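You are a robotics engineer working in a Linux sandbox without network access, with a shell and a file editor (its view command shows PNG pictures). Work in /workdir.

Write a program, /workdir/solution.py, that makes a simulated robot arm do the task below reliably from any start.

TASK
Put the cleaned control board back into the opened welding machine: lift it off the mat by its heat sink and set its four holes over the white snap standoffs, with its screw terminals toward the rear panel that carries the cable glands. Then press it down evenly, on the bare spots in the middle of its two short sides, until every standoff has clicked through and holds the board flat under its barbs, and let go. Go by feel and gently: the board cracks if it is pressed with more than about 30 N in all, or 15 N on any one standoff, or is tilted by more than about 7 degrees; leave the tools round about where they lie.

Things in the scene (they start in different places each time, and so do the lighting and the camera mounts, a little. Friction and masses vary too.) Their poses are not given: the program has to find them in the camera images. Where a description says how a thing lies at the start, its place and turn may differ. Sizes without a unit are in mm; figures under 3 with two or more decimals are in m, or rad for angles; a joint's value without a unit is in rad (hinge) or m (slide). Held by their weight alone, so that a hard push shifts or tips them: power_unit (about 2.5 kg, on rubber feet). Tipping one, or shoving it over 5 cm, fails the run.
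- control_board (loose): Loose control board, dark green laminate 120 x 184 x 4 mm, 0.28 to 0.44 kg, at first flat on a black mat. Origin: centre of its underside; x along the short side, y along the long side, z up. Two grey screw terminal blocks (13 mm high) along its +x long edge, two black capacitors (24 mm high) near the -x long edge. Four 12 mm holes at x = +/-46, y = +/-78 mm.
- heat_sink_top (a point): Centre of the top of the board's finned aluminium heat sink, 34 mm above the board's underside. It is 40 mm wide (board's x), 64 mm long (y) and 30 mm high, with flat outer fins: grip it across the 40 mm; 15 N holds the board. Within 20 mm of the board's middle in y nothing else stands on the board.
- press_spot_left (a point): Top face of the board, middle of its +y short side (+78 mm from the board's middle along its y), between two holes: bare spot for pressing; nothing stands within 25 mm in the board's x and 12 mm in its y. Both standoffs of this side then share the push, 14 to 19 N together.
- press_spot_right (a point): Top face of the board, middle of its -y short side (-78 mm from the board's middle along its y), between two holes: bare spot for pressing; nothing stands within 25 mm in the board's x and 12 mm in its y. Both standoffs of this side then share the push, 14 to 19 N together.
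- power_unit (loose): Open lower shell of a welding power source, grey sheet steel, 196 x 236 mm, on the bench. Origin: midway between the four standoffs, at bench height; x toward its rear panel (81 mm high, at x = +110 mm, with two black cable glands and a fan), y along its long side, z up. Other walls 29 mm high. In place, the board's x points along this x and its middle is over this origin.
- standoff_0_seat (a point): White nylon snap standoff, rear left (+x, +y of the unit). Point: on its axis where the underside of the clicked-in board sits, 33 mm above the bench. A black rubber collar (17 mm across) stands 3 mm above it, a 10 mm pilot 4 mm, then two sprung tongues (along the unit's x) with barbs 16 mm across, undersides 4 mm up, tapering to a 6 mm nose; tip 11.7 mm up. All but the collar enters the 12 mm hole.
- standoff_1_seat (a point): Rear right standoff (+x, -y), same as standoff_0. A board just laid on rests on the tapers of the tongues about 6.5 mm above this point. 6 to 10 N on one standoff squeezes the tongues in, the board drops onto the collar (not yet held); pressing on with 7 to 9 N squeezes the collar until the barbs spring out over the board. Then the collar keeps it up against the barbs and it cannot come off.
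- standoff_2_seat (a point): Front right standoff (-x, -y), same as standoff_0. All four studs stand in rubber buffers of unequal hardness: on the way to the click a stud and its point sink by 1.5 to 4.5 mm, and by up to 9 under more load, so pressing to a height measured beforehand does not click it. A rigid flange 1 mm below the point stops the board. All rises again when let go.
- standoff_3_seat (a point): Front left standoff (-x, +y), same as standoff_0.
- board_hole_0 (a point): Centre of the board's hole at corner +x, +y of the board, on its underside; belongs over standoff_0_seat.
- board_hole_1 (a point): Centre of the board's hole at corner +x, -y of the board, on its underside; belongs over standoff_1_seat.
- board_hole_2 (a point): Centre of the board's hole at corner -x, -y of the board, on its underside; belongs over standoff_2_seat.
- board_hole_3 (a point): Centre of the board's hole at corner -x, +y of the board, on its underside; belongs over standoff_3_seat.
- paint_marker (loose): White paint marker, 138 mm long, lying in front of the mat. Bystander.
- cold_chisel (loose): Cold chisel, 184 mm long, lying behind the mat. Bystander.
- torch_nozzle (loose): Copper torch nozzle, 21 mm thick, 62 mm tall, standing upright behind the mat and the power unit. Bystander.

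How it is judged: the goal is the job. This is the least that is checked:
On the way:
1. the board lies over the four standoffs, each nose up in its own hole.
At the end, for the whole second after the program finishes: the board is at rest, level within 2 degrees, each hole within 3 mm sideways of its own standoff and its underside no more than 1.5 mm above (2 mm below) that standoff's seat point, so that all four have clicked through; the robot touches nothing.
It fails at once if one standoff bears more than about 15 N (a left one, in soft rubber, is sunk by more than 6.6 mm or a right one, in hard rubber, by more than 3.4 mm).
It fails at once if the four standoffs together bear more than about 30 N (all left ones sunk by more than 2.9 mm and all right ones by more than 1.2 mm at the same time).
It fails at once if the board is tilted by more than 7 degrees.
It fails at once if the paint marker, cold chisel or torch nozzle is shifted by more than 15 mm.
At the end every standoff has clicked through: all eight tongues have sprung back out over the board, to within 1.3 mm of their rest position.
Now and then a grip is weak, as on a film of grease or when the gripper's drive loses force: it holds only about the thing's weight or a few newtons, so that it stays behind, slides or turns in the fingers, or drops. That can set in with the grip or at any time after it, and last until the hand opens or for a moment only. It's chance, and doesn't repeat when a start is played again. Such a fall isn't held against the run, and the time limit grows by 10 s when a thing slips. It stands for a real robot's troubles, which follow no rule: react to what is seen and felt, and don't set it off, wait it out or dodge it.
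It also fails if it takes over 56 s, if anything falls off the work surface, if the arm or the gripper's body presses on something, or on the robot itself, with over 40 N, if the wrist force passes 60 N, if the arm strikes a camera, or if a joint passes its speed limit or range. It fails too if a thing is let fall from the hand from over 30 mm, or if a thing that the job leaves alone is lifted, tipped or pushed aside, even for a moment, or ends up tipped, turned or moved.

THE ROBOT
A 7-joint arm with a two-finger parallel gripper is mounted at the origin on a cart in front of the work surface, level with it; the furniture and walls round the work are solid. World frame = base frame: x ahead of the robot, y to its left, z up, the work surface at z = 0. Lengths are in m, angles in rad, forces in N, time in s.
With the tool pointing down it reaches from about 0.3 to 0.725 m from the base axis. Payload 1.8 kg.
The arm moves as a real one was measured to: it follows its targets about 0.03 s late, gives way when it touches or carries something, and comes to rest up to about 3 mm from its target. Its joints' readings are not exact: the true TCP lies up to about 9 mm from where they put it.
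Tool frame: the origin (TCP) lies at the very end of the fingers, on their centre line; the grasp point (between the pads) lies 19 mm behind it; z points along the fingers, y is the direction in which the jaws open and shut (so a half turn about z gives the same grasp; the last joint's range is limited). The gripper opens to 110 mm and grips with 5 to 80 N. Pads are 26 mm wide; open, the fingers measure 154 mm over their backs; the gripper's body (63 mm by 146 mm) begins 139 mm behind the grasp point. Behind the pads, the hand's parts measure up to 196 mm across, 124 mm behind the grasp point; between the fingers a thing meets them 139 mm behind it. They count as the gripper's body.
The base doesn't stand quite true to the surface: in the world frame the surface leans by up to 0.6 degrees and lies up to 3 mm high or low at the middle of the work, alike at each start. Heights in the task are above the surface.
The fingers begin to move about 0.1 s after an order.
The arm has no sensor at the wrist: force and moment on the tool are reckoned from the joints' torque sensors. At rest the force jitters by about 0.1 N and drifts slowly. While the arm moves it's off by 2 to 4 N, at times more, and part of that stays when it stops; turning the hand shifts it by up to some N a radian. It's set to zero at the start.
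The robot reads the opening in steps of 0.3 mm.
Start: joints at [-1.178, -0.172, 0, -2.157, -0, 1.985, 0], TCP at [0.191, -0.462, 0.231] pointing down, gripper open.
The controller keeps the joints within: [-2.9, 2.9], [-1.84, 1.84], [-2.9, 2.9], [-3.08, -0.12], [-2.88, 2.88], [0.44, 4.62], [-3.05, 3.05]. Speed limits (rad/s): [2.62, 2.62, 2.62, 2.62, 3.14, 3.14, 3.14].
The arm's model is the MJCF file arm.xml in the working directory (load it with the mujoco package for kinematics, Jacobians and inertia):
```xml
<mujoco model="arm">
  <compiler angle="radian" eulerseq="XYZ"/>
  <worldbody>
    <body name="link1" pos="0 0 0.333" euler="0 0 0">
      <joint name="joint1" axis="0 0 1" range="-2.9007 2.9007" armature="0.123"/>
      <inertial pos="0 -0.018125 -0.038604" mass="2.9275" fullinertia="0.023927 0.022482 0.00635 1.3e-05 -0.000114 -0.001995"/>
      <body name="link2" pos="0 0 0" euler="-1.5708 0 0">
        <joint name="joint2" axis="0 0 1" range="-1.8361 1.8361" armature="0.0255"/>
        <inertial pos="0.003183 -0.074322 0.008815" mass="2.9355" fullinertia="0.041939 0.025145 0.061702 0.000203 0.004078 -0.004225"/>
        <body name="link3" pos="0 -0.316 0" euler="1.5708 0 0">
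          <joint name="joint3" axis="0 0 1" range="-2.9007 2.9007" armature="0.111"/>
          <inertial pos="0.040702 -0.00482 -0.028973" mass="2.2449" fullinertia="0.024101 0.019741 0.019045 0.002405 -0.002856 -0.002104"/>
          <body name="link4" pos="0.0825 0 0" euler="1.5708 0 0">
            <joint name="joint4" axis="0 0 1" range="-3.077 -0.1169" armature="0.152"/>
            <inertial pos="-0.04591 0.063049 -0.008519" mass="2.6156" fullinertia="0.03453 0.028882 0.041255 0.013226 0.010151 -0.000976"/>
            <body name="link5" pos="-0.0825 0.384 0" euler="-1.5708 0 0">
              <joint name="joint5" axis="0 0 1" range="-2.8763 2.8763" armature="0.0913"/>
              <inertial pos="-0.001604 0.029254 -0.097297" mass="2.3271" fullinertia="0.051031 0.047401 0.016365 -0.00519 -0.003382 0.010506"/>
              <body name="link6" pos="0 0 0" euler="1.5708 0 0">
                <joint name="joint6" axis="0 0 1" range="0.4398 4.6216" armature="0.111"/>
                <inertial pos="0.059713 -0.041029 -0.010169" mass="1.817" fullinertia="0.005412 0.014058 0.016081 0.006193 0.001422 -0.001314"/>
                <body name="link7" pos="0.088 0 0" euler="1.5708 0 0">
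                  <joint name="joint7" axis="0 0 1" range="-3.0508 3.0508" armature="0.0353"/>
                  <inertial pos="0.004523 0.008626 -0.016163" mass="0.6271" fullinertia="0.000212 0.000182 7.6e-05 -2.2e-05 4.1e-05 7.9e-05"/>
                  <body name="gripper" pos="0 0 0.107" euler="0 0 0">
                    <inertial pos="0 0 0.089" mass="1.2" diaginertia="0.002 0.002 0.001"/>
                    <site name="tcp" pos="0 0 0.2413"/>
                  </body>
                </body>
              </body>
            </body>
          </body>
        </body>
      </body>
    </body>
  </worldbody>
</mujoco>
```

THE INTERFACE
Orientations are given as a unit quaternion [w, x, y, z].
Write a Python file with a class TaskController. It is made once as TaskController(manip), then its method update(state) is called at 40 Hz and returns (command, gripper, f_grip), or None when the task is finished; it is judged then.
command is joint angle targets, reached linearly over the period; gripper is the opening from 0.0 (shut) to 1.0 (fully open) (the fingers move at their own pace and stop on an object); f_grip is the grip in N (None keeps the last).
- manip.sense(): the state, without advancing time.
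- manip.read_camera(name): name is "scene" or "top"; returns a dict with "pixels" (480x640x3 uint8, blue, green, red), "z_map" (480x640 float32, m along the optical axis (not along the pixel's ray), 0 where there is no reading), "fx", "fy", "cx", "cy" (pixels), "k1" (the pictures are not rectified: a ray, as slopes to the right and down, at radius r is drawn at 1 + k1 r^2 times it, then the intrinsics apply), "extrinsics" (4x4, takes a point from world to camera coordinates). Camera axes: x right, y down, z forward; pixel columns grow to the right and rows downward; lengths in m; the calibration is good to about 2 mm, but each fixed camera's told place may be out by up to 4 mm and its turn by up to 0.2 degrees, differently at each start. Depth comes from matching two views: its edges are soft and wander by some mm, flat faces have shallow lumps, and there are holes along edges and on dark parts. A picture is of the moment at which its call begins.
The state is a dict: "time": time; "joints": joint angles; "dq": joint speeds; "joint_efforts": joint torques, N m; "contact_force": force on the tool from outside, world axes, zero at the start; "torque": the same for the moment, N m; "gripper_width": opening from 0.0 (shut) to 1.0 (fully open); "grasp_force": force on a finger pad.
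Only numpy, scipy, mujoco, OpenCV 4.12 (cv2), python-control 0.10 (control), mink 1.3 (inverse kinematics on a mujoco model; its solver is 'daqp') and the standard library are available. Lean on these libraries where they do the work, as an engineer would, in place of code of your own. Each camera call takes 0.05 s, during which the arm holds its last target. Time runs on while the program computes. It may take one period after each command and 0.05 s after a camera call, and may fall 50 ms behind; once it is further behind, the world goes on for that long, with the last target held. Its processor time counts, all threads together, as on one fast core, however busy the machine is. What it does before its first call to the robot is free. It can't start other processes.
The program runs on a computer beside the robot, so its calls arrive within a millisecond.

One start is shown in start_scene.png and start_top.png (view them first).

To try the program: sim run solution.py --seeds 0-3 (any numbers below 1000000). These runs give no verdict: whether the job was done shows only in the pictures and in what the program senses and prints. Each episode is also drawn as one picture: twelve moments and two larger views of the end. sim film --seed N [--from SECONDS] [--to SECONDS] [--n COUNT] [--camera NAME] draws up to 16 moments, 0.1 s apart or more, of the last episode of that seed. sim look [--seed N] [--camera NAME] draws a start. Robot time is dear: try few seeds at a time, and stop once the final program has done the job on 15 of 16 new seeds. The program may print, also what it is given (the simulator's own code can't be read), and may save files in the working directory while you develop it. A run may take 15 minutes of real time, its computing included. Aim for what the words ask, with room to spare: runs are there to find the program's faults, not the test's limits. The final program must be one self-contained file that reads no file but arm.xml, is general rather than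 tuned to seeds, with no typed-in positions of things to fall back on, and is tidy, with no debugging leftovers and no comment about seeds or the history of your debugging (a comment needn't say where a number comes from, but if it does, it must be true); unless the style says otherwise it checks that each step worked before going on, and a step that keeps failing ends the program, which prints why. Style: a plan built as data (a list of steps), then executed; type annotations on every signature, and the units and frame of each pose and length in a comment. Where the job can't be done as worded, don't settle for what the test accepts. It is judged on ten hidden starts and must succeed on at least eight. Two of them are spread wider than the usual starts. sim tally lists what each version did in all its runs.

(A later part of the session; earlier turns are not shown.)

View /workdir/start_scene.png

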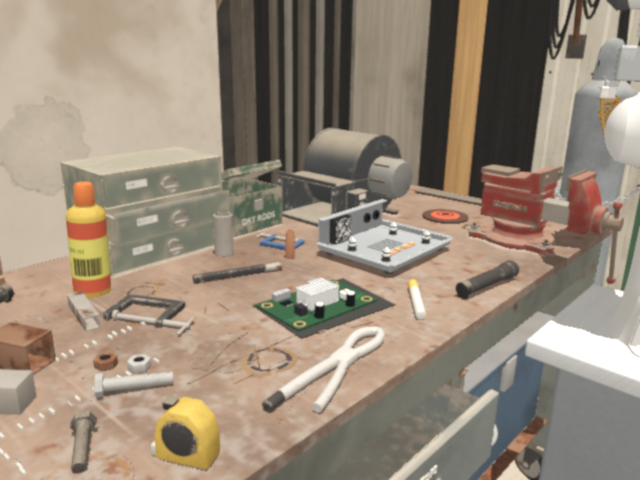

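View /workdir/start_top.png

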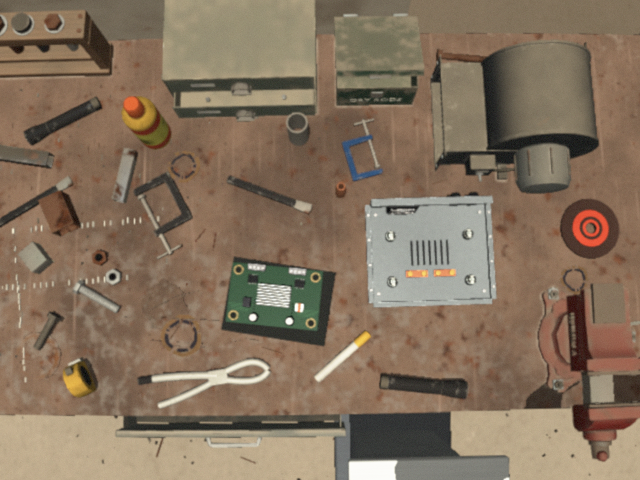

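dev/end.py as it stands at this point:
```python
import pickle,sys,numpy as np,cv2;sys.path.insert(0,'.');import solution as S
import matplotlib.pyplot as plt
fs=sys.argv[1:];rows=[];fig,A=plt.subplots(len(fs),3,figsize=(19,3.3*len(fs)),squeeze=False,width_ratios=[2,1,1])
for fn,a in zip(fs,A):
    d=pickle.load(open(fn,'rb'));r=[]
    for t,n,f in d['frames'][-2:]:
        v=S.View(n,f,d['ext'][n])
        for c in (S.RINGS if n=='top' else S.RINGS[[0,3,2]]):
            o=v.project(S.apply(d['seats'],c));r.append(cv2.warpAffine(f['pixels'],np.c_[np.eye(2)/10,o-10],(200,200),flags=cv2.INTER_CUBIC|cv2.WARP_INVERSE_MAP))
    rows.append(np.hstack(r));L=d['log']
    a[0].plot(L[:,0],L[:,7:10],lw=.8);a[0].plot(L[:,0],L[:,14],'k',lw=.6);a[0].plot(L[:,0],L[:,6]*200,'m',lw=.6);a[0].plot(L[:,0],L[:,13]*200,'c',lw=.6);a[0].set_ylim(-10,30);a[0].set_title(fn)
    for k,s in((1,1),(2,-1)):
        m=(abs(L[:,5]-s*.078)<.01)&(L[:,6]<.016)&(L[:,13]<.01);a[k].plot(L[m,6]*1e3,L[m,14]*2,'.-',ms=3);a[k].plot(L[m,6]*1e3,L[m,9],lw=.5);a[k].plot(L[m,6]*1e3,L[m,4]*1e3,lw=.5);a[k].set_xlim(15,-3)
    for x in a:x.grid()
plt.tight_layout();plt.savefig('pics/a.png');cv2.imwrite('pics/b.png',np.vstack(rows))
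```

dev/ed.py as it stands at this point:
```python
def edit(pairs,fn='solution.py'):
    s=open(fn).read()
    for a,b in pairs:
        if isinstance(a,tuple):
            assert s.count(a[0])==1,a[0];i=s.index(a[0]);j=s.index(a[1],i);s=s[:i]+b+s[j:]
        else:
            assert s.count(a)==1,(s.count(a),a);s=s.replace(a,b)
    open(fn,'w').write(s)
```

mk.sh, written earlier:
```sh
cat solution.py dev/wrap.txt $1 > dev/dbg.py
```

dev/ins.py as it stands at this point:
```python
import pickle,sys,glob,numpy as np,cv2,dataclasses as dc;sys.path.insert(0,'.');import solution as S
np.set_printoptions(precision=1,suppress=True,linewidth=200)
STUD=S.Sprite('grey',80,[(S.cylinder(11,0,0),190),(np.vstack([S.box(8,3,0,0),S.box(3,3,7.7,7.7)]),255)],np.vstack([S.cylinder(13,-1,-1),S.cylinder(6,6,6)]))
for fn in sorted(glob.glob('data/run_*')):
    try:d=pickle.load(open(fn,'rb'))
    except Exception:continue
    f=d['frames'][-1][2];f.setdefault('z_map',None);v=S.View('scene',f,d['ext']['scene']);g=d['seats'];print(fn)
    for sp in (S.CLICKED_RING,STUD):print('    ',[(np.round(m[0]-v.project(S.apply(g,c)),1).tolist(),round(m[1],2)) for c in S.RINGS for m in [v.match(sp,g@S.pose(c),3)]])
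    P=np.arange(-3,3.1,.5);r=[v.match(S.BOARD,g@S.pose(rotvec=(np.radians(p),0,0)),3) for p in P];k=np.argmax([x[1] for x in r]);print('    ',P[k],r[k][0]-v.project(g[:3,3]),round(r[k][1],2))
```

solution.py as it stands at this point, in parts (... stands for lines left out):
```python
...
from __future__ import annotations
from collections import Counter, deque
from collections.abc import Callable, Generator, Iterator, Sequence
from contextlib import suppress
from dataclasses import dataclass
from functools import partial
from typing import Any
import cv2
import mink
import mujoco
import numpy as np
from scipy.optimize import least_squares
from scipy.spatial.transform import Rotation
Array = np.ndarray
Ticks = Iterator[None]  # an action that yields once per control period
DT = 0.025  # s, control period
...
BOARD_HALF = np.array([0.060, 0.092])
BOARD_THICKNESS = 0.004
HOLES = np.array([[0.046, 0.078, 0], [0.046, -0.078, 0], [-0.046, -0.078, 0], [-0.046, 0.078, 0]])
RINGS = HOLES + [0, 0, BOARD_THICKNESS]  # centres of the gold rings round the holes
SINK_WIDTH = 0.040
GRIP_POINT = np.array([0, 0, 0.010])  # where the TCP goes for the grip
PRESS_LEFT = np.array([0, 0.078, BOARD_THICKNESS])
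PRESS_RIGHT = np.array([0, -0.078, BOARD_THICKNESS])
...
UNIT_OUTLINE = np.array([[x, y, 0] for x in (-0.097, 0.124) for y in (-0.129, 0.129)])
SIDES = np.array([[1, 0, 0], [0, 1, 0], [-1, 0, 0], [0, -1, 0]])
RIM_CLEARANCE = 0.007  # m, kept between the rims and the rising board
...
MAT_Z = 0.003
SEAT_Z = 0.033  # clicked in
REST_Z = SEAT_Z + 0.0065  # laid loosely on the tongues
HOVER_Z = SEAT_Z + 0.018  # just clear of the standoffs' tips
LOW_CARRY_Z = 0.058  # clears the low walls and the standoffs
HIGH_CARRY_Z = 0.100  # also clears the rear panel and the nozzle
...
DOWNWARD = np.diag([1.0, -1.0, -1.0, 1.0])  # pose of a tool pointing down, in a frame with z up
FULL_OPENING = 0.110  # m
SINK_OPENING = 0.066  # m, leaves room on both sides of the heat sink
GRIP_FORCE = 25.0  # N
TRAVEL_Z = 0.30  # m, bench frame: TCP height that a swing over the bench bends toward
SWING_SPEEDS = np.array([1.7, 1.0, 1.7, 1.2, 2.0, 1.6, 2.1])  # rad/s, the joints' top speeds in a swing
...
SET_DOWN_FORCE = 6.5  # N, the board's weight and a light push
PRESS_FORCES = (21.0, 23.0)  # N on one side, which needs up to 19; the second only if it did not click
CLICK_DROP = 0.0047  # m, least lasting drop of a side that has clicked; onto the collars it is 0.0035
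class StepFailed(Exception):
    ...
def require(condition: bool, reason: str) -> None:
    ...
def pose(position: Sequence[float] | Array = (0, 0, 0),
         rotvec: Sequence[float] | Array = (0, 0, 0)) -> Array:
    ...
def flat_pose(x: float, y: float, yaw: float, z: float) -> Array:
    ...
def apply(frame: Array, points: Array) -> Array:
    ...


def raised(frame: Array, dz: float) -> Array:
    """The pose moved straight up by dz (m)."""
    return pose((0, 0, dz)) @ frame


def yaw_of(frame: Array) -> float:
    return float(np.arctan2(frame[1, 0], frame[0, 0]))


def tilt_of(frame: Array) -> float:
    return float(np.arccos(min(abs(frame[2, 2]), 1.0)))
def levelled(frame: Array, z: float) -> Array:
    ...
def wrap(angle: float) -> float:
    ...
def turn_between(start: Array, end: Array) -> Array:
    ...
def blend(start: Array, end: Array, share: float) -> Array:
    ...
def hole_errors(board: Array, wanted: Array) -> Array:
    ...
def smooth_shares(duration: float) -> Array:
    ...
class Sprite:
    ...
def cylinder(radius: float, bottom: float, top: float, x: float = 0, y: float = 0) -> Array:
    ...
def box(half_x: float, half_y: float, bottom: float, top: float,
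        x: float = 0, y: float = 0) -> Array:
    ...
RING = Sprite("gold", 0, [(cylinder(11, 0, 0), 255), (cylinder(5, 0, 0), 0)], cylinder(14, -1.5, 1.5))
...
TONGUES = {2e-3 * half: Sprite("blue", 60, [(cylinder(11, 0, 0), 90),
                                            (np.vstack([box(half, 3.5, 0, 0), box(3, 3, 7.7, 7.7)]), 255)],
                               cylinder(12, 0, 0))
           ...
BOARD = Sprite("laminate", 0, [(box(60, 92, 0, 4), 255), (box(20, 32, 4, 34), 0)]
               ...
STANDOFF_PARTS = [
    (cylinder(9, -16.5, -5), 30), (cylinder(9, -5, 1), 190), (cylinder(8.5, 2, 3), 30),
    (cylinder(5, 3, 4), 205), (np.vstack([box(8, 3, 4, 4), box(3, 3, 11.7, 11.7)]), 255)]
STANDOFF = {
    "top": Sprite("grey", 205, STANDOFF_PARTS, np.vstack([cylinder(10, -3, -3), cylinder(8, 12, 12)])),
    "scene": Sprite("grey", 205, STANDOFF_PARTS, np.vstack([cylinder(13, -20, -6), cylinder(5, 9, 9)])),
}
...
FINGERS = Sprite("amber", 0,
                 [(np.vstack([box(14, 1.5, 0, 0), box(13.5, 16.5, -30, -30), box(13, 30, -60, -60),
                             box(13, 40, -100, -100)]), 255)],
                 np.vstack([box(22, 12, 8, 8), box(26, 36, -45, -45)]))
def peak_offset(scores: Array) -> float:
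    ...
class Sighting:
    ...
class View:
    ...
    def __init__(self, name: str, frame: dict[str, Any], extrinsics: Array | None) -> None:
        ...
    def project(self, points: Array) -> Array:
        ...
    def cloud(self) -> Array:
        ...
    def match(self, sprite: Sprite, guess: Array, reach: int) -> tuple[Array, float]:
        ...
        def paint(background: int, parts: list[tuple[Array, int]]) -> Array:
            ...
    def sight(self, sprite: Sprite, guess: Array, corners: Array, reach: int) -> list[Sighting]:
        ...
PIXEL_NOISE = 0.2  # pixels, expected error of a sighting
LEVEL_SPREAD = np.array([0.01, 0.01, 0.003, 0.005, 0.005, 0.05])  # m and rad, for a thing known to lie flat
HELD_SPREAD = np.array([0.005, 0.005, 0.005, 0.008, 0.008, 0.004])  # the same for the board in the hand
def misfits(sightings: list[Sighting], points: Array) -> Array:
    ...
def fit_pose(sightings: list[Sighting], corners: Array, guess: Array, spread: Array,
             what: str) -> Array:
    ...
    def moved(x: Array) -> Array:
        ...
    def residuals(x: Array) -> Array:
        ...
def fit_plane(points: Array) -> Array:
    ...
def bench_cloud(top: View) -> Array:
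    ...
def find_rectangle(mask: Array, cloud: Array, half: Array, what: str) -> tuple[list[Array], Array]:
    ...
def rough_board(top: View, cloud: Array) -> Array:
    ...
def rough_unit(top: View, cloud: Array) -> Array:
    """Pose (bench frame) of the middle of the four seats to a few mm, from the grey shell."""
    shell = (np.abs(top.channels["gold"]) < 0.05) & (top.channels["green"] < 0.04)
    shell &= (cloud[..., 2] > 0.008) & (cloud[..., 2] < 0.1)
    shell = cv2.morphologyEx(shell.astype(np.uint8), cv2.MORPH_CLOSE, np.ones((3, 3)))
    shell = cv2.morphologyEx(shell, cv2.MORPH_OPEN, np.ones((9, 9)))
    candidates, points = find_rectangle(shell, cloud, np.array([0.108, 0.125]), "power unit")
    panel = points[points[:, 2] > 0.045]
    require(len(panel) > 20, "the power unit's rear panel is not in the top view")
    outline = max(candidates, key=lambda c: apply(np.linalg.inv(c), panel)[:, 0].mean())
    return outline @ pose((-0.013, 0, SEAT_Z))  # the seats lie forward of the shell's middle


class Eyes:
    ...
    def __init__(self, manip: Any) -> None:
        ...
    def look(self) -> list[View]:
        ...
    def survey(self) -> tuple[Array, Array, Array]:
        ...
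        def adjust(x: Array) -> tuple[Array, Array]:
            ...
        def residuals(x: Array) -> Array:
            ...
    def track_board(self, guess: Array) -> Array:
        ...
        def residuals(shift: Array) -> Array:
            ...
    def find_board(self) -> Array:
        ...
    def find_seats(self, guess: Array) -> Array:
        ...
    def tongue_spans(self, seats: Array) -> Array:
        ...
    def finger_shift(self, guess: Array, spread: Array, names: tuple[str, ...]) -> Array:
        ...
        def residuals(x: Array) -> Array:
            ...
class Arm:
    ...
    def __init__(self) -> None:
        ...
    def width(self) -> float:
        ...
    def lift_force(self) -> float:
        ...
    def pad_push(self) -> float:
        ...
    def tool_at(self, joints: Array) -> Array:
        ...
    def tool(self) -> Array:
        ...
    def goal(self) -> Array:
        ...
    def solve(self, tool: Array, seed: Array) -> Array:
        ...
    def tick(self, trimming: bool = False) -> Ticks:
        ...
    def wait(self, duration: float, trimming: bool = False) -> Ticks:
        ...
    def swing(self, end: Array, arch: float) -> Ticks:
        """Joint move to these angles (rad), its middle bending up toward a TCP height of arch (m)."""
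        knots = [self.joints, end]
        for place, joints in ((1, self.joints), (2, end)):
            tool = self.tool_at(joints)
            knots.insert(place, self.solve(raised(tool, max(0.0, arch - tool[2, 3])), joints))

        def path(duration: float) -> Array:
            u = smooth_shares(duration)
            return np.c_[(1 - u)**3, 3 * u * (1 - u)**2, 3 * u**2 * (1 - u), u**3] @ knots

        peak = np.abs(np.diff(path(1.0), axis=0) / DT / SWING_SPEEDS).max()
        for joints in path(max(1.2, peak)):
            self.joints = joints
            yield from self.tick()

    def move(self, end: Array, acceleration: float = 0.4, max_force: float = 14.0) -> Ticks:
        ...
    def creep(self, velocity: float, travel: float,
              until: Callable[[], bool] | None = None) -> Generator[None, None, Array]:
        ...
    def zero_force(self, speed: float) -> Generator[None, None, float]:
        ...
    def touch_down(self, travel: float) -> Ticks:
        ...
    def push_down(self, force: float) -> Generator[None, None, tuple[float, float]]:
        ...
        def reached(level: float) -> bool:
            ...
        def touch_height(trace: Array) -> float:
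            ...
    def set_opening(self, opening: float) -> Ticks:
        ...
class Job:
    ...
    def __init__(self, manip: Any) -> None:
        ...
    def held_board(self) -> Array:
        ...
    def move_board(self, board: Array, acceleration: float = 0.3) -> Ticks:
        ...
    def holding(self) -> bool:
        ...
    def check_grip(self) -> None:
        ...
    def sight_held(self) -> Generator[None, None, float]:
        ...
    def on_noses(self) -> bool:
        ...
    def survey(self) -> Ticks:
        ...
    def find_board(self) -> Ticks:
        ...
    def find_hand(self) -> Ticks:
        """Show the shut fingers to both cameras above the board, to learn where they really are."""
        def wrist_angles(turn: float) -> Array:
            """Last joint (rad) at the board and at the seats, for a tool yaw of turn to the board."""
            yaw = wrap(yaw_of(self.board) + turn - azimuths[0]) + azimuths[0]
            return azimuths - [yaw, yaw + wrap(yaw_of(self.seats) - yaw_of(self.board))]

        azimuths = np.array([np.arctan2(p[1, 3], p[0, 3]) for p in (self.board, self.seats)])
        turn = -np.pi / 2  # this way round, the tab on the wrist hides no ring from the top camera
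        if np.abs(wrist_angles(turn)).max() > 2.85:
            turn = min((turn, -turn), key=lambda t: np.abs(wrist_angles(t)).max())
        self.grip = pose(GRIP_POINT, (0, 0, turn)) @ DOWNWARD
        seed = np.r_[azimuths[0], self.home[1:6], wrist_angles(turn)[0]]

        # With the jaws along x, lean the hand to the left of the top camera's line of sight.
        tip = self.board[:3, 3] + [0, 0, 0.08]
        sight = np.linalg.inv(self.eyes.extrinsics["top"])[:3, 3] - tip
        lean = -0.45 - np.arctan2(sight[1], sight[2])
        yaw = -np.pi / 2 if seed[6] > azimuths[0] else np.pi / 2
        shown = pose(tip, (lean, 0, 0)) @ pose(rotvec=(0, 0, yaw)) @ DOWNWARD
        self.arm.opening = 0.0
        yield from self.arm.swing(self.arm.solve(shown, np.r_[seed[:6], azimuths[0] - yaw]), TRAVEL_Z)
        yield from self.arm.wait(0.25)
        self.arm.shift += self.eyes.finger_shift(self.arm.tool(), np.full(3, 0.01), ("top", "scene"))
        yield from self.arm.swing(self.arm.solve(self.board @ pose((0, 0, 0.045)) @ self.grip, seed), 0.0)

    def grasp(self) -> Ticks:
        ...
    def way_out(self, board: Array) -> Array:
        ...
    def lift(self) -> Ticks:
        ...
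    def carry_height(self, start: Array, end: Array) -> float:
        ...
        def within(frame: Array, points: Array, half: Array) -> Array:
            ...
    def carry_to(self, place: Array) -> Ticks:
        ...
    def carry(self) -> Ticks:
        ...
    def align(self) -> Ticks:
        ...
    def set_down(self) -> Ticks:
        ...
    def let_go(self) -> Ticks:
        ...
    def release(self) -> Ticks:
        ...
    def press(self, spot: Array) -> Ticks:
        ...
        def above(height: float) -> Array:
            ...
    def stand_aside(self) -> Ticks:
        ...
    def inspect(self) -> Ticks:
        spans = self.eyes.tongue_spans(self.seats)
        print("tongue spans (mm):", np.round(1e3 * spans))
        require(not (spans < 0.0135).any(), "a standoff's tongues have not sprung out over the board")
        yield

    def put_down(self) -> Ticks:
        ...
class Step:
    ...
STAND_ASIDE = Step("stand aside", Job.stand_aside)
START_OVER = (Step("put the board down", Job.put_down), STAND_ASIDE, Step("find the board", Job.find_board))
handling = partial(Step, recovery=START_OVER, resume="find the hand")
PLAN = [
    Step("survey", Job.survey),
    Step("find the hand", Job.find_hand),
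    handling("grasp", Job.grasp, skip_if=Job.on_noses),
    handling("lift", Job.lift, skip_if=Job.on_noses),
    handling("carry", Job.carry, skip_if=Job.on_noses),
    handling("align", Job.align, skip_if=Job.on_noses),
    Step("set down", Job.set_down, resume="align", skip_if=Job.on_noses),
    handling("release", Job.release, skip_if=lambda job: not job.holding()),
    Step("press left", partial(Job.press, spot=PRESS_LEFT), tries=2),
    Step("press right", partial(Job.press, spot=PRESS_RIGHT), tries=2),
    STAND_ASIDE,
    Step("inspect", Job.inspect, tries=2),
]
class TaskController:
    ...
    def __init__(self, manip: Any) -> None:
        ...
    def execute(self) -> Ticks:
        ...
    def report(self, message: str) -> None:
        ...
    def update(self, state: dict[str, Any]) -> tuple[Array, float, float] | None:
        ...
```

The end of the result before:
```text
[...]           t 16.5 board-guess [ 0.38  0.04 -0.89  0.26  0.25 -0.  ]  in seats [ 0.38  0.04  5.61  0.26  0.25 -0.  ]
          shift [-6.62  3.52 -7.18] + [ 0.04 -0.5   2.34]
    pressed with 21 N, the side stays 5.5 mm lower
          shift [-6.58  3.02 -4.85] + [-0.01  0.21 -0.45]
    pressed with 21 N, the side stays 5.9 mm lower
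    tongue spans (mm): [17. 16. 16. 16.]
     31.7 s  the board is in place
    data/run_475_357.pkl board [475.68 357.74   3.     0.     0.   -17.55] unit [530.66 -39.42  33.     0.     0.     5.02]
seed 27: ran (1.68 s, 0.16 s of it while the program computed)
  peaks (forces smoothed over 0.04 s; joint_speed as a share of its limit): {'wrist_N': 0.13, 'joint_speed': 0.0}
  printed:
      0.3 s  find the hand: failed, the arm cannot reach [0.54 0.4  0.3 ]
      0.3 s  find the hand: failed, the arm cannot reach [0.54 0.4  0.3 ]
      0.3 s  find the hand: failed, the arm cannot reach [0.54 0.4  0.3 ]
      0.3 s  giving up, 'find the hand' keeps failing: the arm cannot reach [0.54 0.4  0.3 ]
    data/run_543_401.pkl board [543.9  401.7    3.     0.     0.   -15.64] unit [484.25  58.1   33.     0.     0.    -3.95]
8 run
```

```bash
cd /workdir; python dev/end.py data/run_523* data/run_483* data/run_472* data/run_480*
```

View /workdir/pics/b.png

View /workdir/pics/a.png

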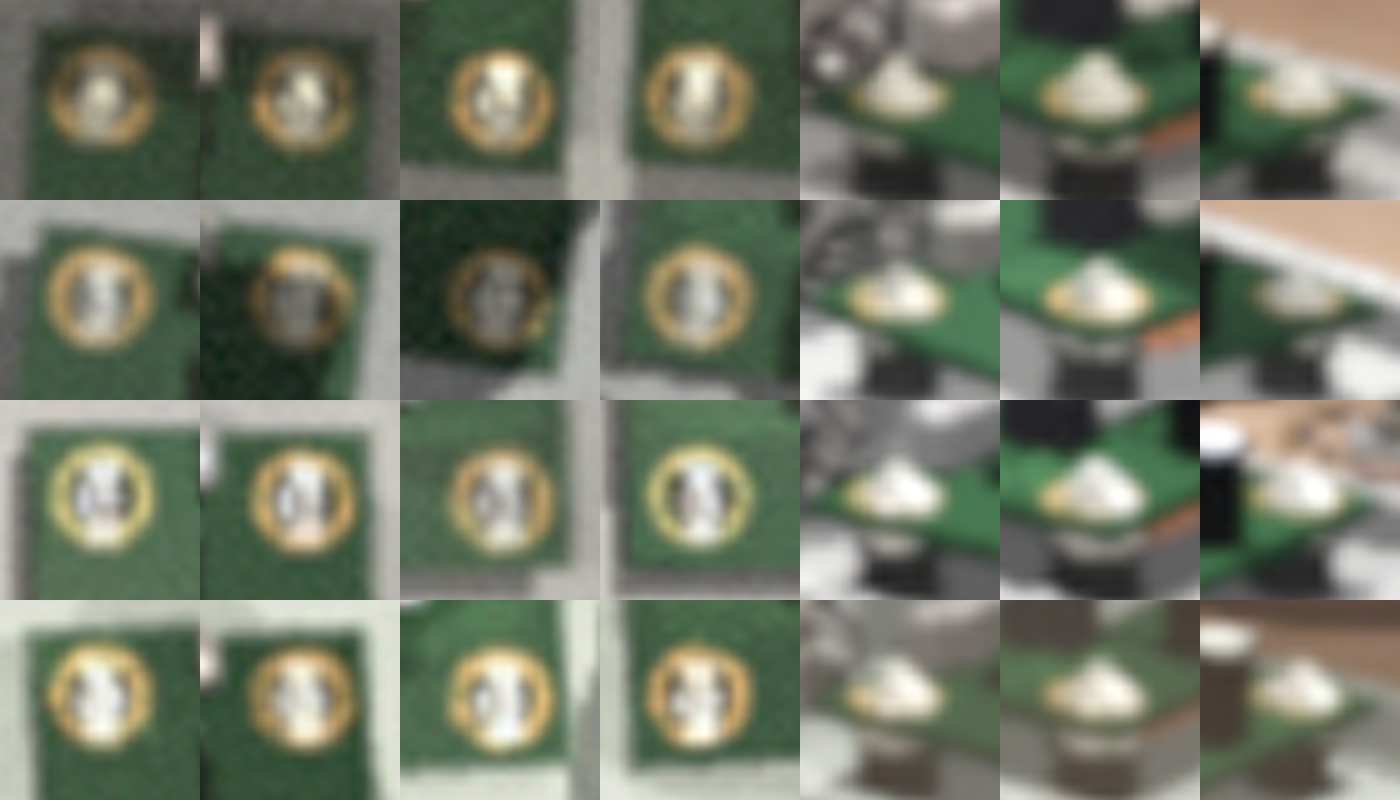

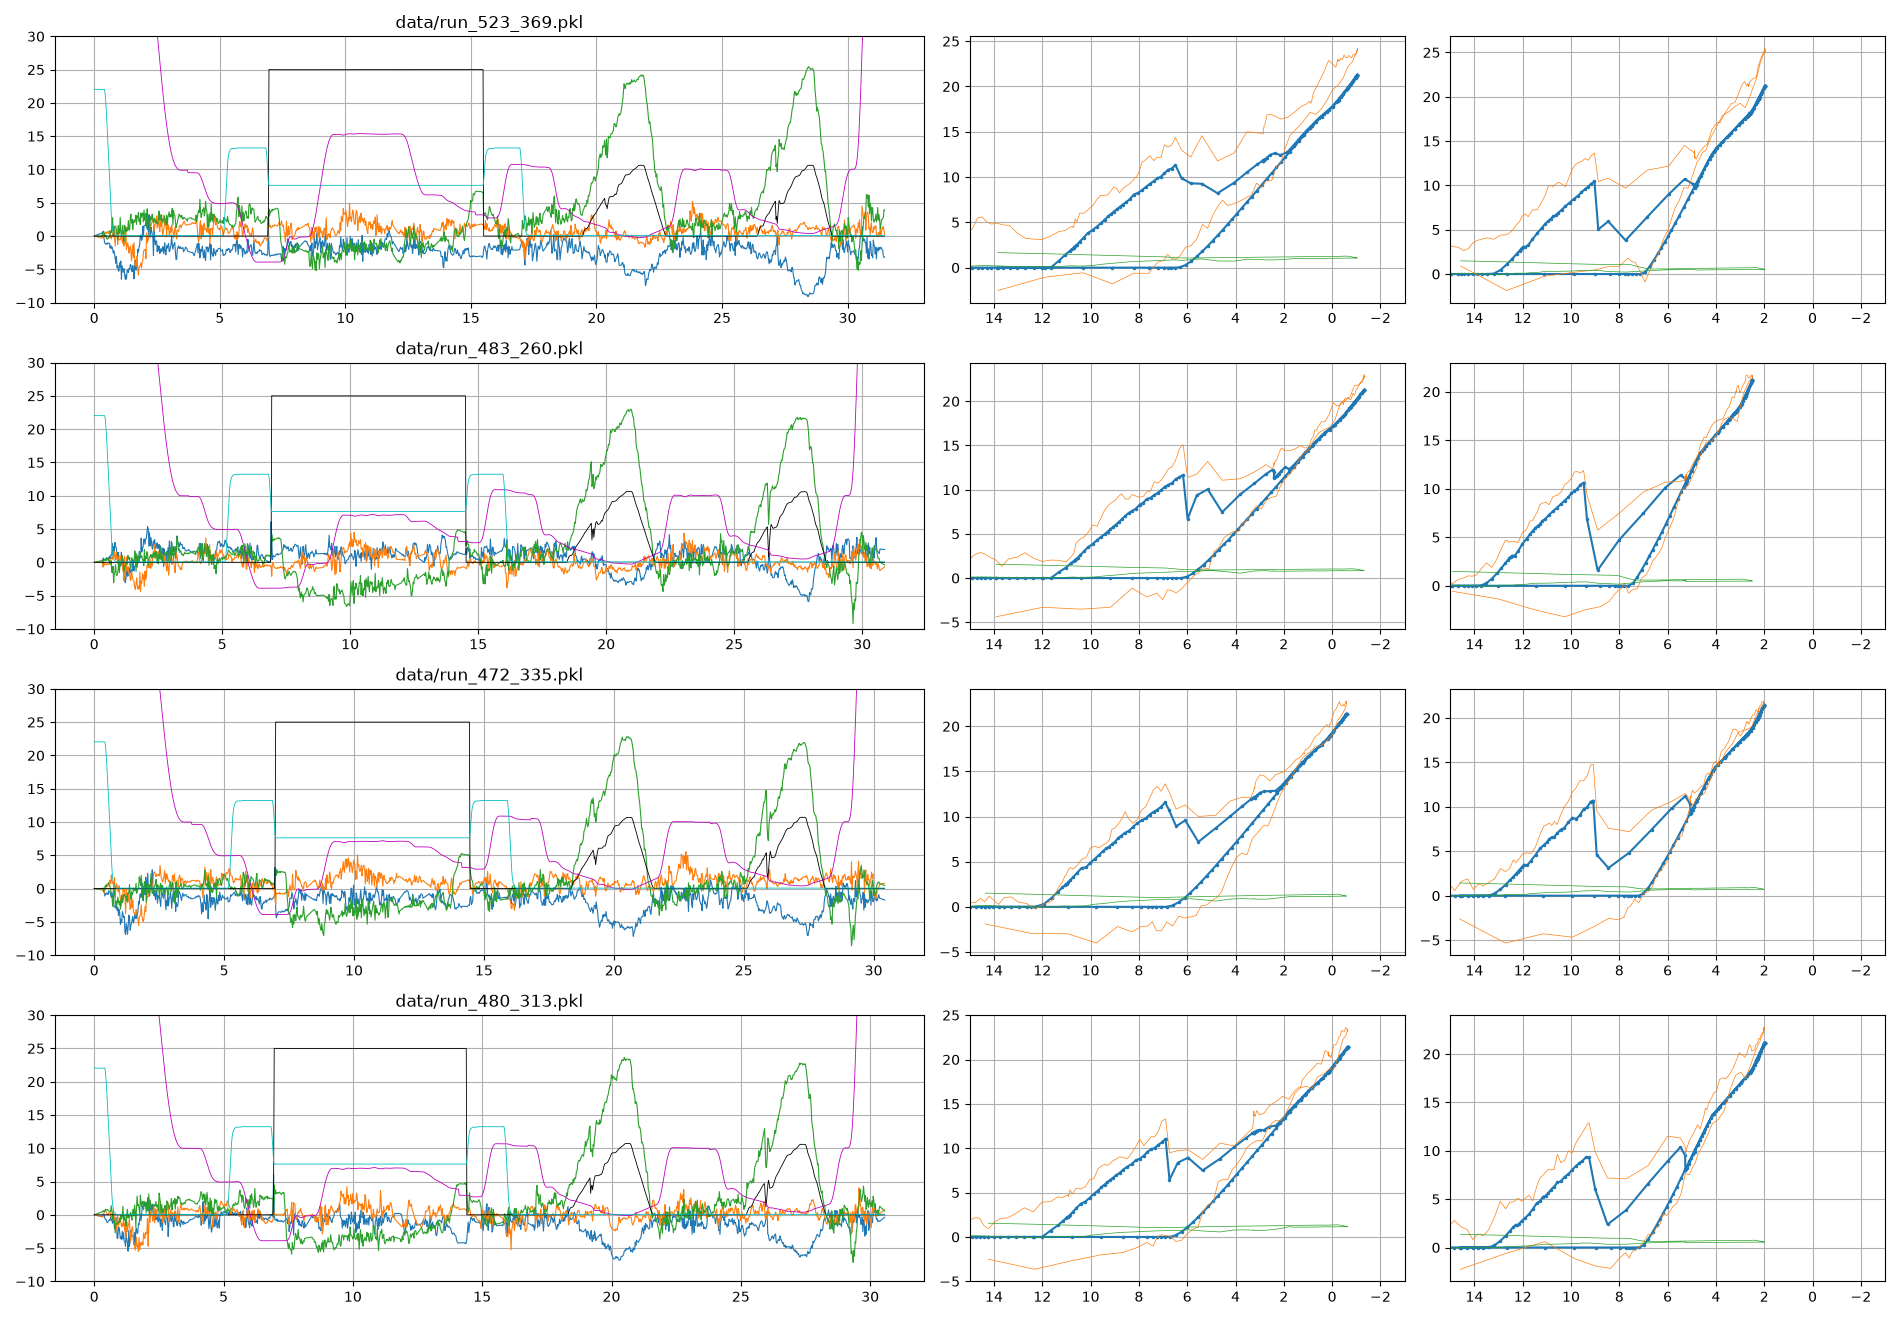

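```bash
cd /workdir; cat > dev/e6.py <<'E'
from ed import edit
edit([
("spans < 0.0135","spans < 0.0125"),
("def yaw_of(",'''def drawn_in(point: Array, radius: float) -> Array:
    """The point (m), moved toward the base axis if it lies further out than radius (m)."""
    return np.r_[point[:2] * min(1.0, radius / np.linalg.norm(point[:2])), point[2]]


def yaw_of('''),
('''            knots.insert(place, self.solve(raised(tool, max(0.0, arch - tool[2, 3])), joints))
''','''            if tool[2, 3] < arch:
                tool[:3, 3] = drawn_in(np.r_[tool[:2, 3], arch], 0.52)
            knots.insert(place, self.solve(tool, joints))
'''),
("tip = self.board[:3, 3] + [0, 0, 0.08]","tip = drawn_in(self.board[:3, 3] + [0, 0, 0.08], 0.62)"),
])
E
python dev/e6.py
cat > dev/kin.py <<'E'
import sys,io,contextlib;sys.path.insert(0,'.');import solution as S,numpy as np
np.set_printoptions(precision=2,suppress=True,linewidth=170)
rng=np.random.default_rng(1);q0=np.array([-1.178,-.172,0,-2.157,0,1.985,0]);lim=np.array([2.62]*4+[3.14]*3);worst=0;bad=0;tm=[]
for n in range(60):
    while True:
        B=S.flat_pose(rng.uniform(.37,.62),rng.uniform(.15,.5),rng.uniform(-1.3,1.3) if n<45 else rng.uniform(-3.1,3.1),S.MAT_Z);U=S.flat_pose(rng.uniform(.42,.62),rng.uniform(-.18,.15),rng.uniform(-.45,.45),S.SEAT_Z)
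        if np.hypot(*B[:2,3])<.725 and B[1,3]-U[1,3]>.24:break
    st=dict(time=0,joints=q0,contact_force=np.zeros(3),gripper_width=1,grasp_force=0)
    class M:sense=staticmethod(lambda:st)
    c=S.TaskController(M);j=c.job;e=j.eyes;e.extrinsics={'top':np.linalg.inv(S.pose((.39,.21,1.37)))}
    e.survey=lambda:(B,U,np.zeros((0,3)));e.track_board=lambda g:g;e.finger_shift=lambda *a:np.zeros(3);e.tongue_spans=lambda s:np.full(4,.016)
    Q=[];P=[];out=io.StringIO()
    with contextlib.redirect_stdout(out):
      while (r:=c.update(st)) is not None and st['time']<80:
        T=j.arm.tool_at(r[0]);L=(np.linalg.inv(U)@T)[:3,3];near=np.abs(L[:2]).max()<.1;mid=abs(L[1])<.03 and near
        held=r[1]==0 and 'find the hand: done' in out.getvalue() and 'release: done' not in out.getvalue()
        F=max(0,(.0165 if mid else .0105)-L[2])*1500*near
        st=dict(time=st['time']+.025,joints=r[0],contact_force=np.array([0,0,F]),gripper_width=.36 if held else r[1],grasp_force=25 if held else F/2);Q.append(r[0]);P.append(T[:3,3])
        if F>20: j.arm.__dict__['x']=1
        if 'release: done' in out.getvalue() and not hasattr(j,'p'):
            j.p=1;pd=j.arm.push_down
            def f(force,pd=pd):
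                a,b=yield from pd(force);return a,a-.006
            j.arm.push_down=f
    Q=np.array(Q);P=np.array(P);sp=(np.abs(np.diff(Q,axis=0))*40/lim).max() if len(Q)>2 else 0;worst=max(worst,sp);tm.append(st['time'])
    v=P[(P[:,1]<-.22)&(P[:,1]>-.42)&(P[:,0]<.5)][:60,2]
    if 'failed' in out.getvalue() or sp>.75 or v.min()<.23:print(n,B[:2,3],round(S.yaw_of(B),2),U[:2,3],round(S.yaw_of(U),2),round(sp,2),v.min() if len(v) else '',[l for l in out.getvalue().splitlines() if 'failed' in l][:1])
print(worst,min(tm),max(tm))
E
python dev/kin.py
cat > dev/marg.py <<'E'
import pickle,sys,glob,numpy as np,cv2;sys.path.insert(0,'.');import solution as S
for fn in sorted(glob.glob('data/run_*')+glob.glob('data/cap*')):
    d=pickle.load(open(fn,'rb'));fr={n:(d[n][0] if 'top' in d else d['frames'][i][2]) for i,n in enumerate(('top','scene'))};fr['top']['z_map']=fr['top']['z_map'].astype('f4')
    class M:read_camera=staticmethod(fr.get)
    e=S.Eyes(M);B,U,_=e.survey();top,sc=e.look()
    def at(v,T,p,ch):u=v.project(S.apply(T,np.array(p))).round().astype(int);return round(float(v.channels[ch][u[1]-2:u[1]+3,u[0]-2:u[0]+3].mean()),3)
    c=S.bench_cloud(top);ru=np.linalg.inv(U)@S.rough_unit(top,c);u=top.project(S.apply(U,np.array([0,0,-.016]))).astype(int)
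    print('unit gold',at(top,U,[0,.07,-.016],'gold'),'green',at(top,U,[0,.07,-.016],'green'),'h10',np.nanpercentile(c[u[1]-35:u[1]+35,u[0]-50:u[0]+50,2],5).round(3),'board green',at(top,B,[0,.078,.004],'green'),'lam',at(sc,B,[0,.078,.004],'laminate'),'bench gold',np.median(top.channels['gold'][200:400,100:500]).round(3),(ru[:2,3]*1e3).round(),
      min(round(v.match(S.STANDOFF[v.name],U@S.pose(h),2)[1],2) for v in(top,sc) for h in S.HOLES))
E
python dev/marg.py
```

```text
1 [0.45 0.43] -0.51 [ 0.51 -0.14] -0.09 0.66 0.2049580823508806 []
28 [0.48 0.39] -0.89 [ 0.5  -0.17] -0.38 0.65 0.05718513156057143 []
33 [0.54 0.39] -0.87 [ 0.42 -0.16] 0.42 0.65 0.053967342882961705 []
37 [0.46 0.17] 0.36 [ 0.43 -0.16] -0.38 0.67 0.05455118556742144 []
0.6708130083941634 27.349999999999515 31.82499999999926
unit gold 0.014 green -0.003 h10 0.008 board green 0.075 lam 0.04 bench gold 0.119 [ 1. -2.] 0.9
unit gold 0.015 green 0.006 h10 0.01 board green 0.083 lam 0.04 bench gold 0.125 [-0. -3.] 0.89
unit gold 0.025 green -0.005 h10 0.008 board green 0.115 lam 0.04 bench gold 0.146 [-0. -0.] 0.87
unit gold 0.015 green 0.01 h10 0.01 board green 0.093 lam 0.04 bench gold 0.133 [ 1. -4.] 0.83
unit gold 0.029 green -0.014 h10 0.009 board green 0.092 lam 0.04 bench gold 0.148 [-1. -3.] 0.9
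unit gold 0.009 green 0.003 h10 0.009 board green 0.103 lam 0.04 bench gold 0.134 [ 1. -3.] 0.88
unit gold 0.016 green -0.005 h10 0.009 board green 0.096 lam 0.04 bench gold 0.128 [-2. -3.] 0.89
unit gold -0.001 green 0.018 h10 0.009 board green 0.085 lam 0.04 bench gold 0.115 [-0. -1.] 0.88
unit gold 0.014 green 0.006 h10 0.009 board green 0.09 lam 0.04 bench gold 0.144 [-1. -2.] 0.91
unit gold 0.008 green 0.0 h10 0.009 board green 0.068 lam 0.04 bench gold 0.111 [-0.  0.] 0.83
unit gold 0.006 green -0.0 h10 0.008 board green 0.08 lam 0.04 bench gold 0.123 [1. 2.] 0.88
unit gold 0.018 green -0.004 h10 0.009 board green 0.093 lam 0.04 bench gold 0.125 [-0. -2.] 0.84
unit gold 0.029 green -0.006 h10 0.009 board green 0.124 lam 0.04 bench gold 0.141 [ 0. -2.] 0.83
unit gold 0.017 green -0.005 h10 0.01 board green 0.115 lam 0.04 bench gold 0.128 [-3. -1.] 0.89
```

```bash
cd /workdir; cat > dev/e7.py <<'E'
from ed import edit
edit([
('''["gold"]) < 0.05) &''','''["gold"]) < 0.065) &'''),
('''    shell &= (cloud[..., 2] > 0.008) & (cloud[..., 2] < 0.1)
''','''    lowest = np.where(top.channels["grey"] > 65, 0.006, 0.012)  # m, higher where it could be the dark mat
    shell &= (cloud[..., 2] > lowest) & (cloud[..., 2] < 0.1)
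'''),
("np.ones((9, 9))","np.ones((11, 11))"),
])
E
python dev/e7.py; python dev/marg.py | awk '{print $(NF-2),$(NF-1),$NF}' | tr '\n' ';'
cat > dev/inj.txt <<'E'

_T2=TaskController
class TaskController(_T2):
    t0=None;over=False
    def update(s,st):
        j=s.job
        if MODE in 'cd' and s.t0 is None and st['time']>9 and j.holding():
            u=(j.held_board()[1,3]-j.mat[1,3])/(j.seats[1,3]-j.mat[1,3])
            if u>(.2 if MODE=='c' else .8):
                s.t0=1
                def w(): raise StepFailed('injected')
                j.arm.watch=w
        r=super().update(st)
        if r is None: return r
        if MODE=='a' and not s.over:
            if s.t0 is None and j.holding(): s.t0=st['time']
            if s.t0 and j.arm.opening>0: s.over=True
            elif s.t0: return r[0],.375,r[2]
        if MODE=='b':
            if s.t0 is None and st['time']>10: s.t0=st['time']
            if s.t0 and st['time']<s.t0+.04: return r[0],.37,r[2]
        return r
E
for p in "27 a" "30 b" "31 c" "32 d"; do set -- $p; mkdir -p dev/$2; sh dev/mk.sh dev/inj.txt; echo "MODE='$2'" >> dev/dbg.py; sim run dev/dbg.py --seeds $1 | grep -vE "shift|drawn|1 run" | cut -c1-140; done
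```

```text
1. -2.] 0.9;[-1. -2.] 0.89;[-0. -1.] 0.86;2. -5.] 0.83;[-1. -2.] 0.9;1. -3.] 0.88;[-3. -3.] 0.89;[-1. -1.] 0.88;[-3. -2.] 0.91;2. -1.] 0.83;[1. 1.] 0.88;0. -3.] 0.84;0. -2.] 0.83;[-2. -1.] 0.89;seed 27: ran (8.35 s, 0.15 s of it while the program computed)
  peaks (forces smoothed over 0.04 s; joint_speed as a share of its limit): {'wrist_N': 7.98, 'joint_speed': 0.68}
  printed:
      0.3 s  survey: done
      3.8 s  find the hand: failed, the fingers are not in the top view
      5.3 s  find the hand: failed, the fingers are not in the top view
      6.8 s  find the hand: failed, the fingers are not in the top view
      6.8 s  giving up, 'find the hand' keeps failing: the fingers are not in the top view
    data/run_543_401.pkl board [543.9  401.7    3.     0.     0.   -15.64] unit [484.25  58.09  33.     0.     0.    -3.95]
seed 30: ran (43.15 s, 1.07 s of it while the program computed)
  peaks (forces smoothed over 0.04 s; joint_speed as a share of its limit): {'wrist_N': 21.71, 'joint_speed': 0.67}
  printed:
      0.3 s  survey: done
      5.1 s  find the hand: done
      7.3 s  grasp: done
          t 8.2 board-guess [ -1.37  -0.15 -19.57  -0.3   -0.13   0.02]  in seats [-21.03 332.4  -29.65  -0.22  -0.14 -16.1 ]
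      8.2 s  lift: failed, the board has slipped in the hand
          t 8.8 board-guess [ 0.04 -0.03 -0.03  0.06 -0.04  0.02]  in seats [-21.02 332.35 -29.68  -0.19  -0.16 -16.09]
     10.3 s  put the board down: done
     12.0 s  stand aside: done
     12.3 s  find the board: done
     15.5 s  find the hand: done
     17.7 s  grasp: done
          t 18.6 board-guess [-1.1   0.37 -0.43 -0.11  0.09  0.07]  in seats [-21.05 333.34 -10.94  -0.19  -0.15 -16.14]
     18.6 s  lift: done
          t 21.9 board-guess [-2.07  3.18 -1.15  0.43  0.44 -0.03]  in seats [-2.21  3.07 23.83  0.4   0.49 -0.07]
     21.9 s  carry: done
          t 22.9 board-guess [-0.24  0.18 -0.02  0.17  0.16 -0.05]  in seats [-0.52  0.39 18.02  0.28  0.14  0.  ]
     22.9 s  align: done
          t 24.4 board-guess [-0.01  0.08 -0.36 -0.18  0.07 -0.1 ]  in seats [-0.65  0.58  6.5   0.01  0.32 -0.16]
     24.4 s  set down: done
          t 25.9 board-guess [-0.41  0.35  0.51  0.1   0.22 -0.01]  in seats [-0.41  0.35  7.01  0.1   0.22 -0.01]
     25.9 s  release: done
    pressed with 21 N, the side stays 5.7 mm lower
     33.2 s  press left: done
    pressed with 21 N, the side stays 5.8 mm lower
     40.3 s  press right: done
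     41.6 s  stand aside: done
    tongue spans (mm): [15. 16. 17. 16.]
     41.8 s  inspect: done
     41.8 s  the board is in place
    data/run_531_399.pkl board [531.81 399.81   3.     0.     0.   -13.96] unit [563.72  69.17  33.     0.     0.     2.18]
seed 31: ran (47.79 s, 1.02 s of it while the program computed)
  peaks (forces smoothed over 0.04 s; joint_speed as a share of its limit): {'wrist_N': 21.99, 'joint_speed': 0.68}
  printed:
      0.3 s  survey: done
      5.0 s  find the hand: done
      7.2 s  grasp: done
          t 8.1 board-guess [-1.37 -0.08 -0.42  0.02  0.08 -0.03]  in seats [ -2.31 383.18 -11.3    0.11  -0.03   6.76]
      8.1 s  lift: done
     10.0 s  carry: failed, injected
          t 10.3 board-guess [-1.79  0.19  0.08  0.2  -0.06  0.36]  in seats [ -6.44 312.13  23.57   0.23   0.19   5.74]
     15.4 s  put the board down: done
     17.0 s  stand aside: done
     17.3 s  find the board: done
     20.7 s  find the hand: done
     22.9 s  grasp: done
          t 23.8 board-guess [-1.58 -0.03 -0.32  0.11  0.03  0.02]  in seats [ -0.69 383.74 -11.3    0.11  -0.02   6.48]
     23.8 s  lift: done
          t 27.3 board-guess [-1.27  3.   -2.71  0.24 -0.1   0.01]  in seats [-1.04  2.96 22.15  0.31 -0.03 -0.  ]
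     27.3 s  carry: done
          t 28.2 board-guess [ 0.06  0.06 -0.5   0.27  0.34  0.14]  in seats [ 0.49  0.44 17.95  0.36  0.21  0.2 ]
     28.2 s  align: done
          t 29.8 board-guess [ 0.03  0.   -0.62  0.34  0.08 -0.09]  in seats [0.23 0.12 4.67 0.63 0.46 0.  ]
     29.8 s  set down: done
          t 31.3 board-guess [ 0.3   0.28 -1.59  0.68  0.08 -0.  ]  in seats [ 0.3   0.28  4.91  0.68  0.08 -0.  ]
     31.3 s  release: done
    pressed with 21 N, the side stays 5.5 mm lower
     38.2 s  press left: done
    pressed with 21 N, the side stays 5.9 mm lower
     44.9 s  press right: done
     46.2 s  stand aside: done
    tongue spans (mm): [nan nan nan 16.]
     46.4 s  inspect: done
     46.4 s  the board is in place
    data/run_526_352.pkl board [526.36 352.09   3.     0.     0.     6.34] unit [524.88 -30.99  33.     0.     0.    -0.43]
seed 32: ran (13.59 s, 0.42 s of it while the program computed)
  peaks (forces smoothed over 0.04 s; joint_speed as a share of its limit): {'wrist_N': 6.82, 'joint_speed': 0.68}
  printed:
      0.3 s  survey: done
      5.0 s  find the hand: done
      7.2 s  grasp: done
          t 8.2 board-guess [ -2.05  -0.14 -18.83  -1.05   0.12  -0.03]  in seats [-69.06 307.76 -28.62  -1.    -0.29  32.62]
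      8.2 s  lift: failed, the board has slipped in the hand
          t 8.7 board-guess [ 0.12  0.1  -0.98  0.81 -0.    0.04]  in seats [-69.01 307.88 -29.7   -0.22  -0.02  32.66]
     10.1 s  put the board down: done
     11.6 s  stand aside: done
     11.9 s  find the board: done
     12.1 s  find the hand: failed, injected
     12.2 s  find the hand: failed, injected
     12.2 s  find the hand: failed, injected
     12.2 s  giving up, 'find the hand' keeps failing: injected
    data/run_505_352.pkl board [505.53 352.77   3.     0.     0.    28.64] unit [551.48  40.05  33.     0.     0.    -3.98]
```

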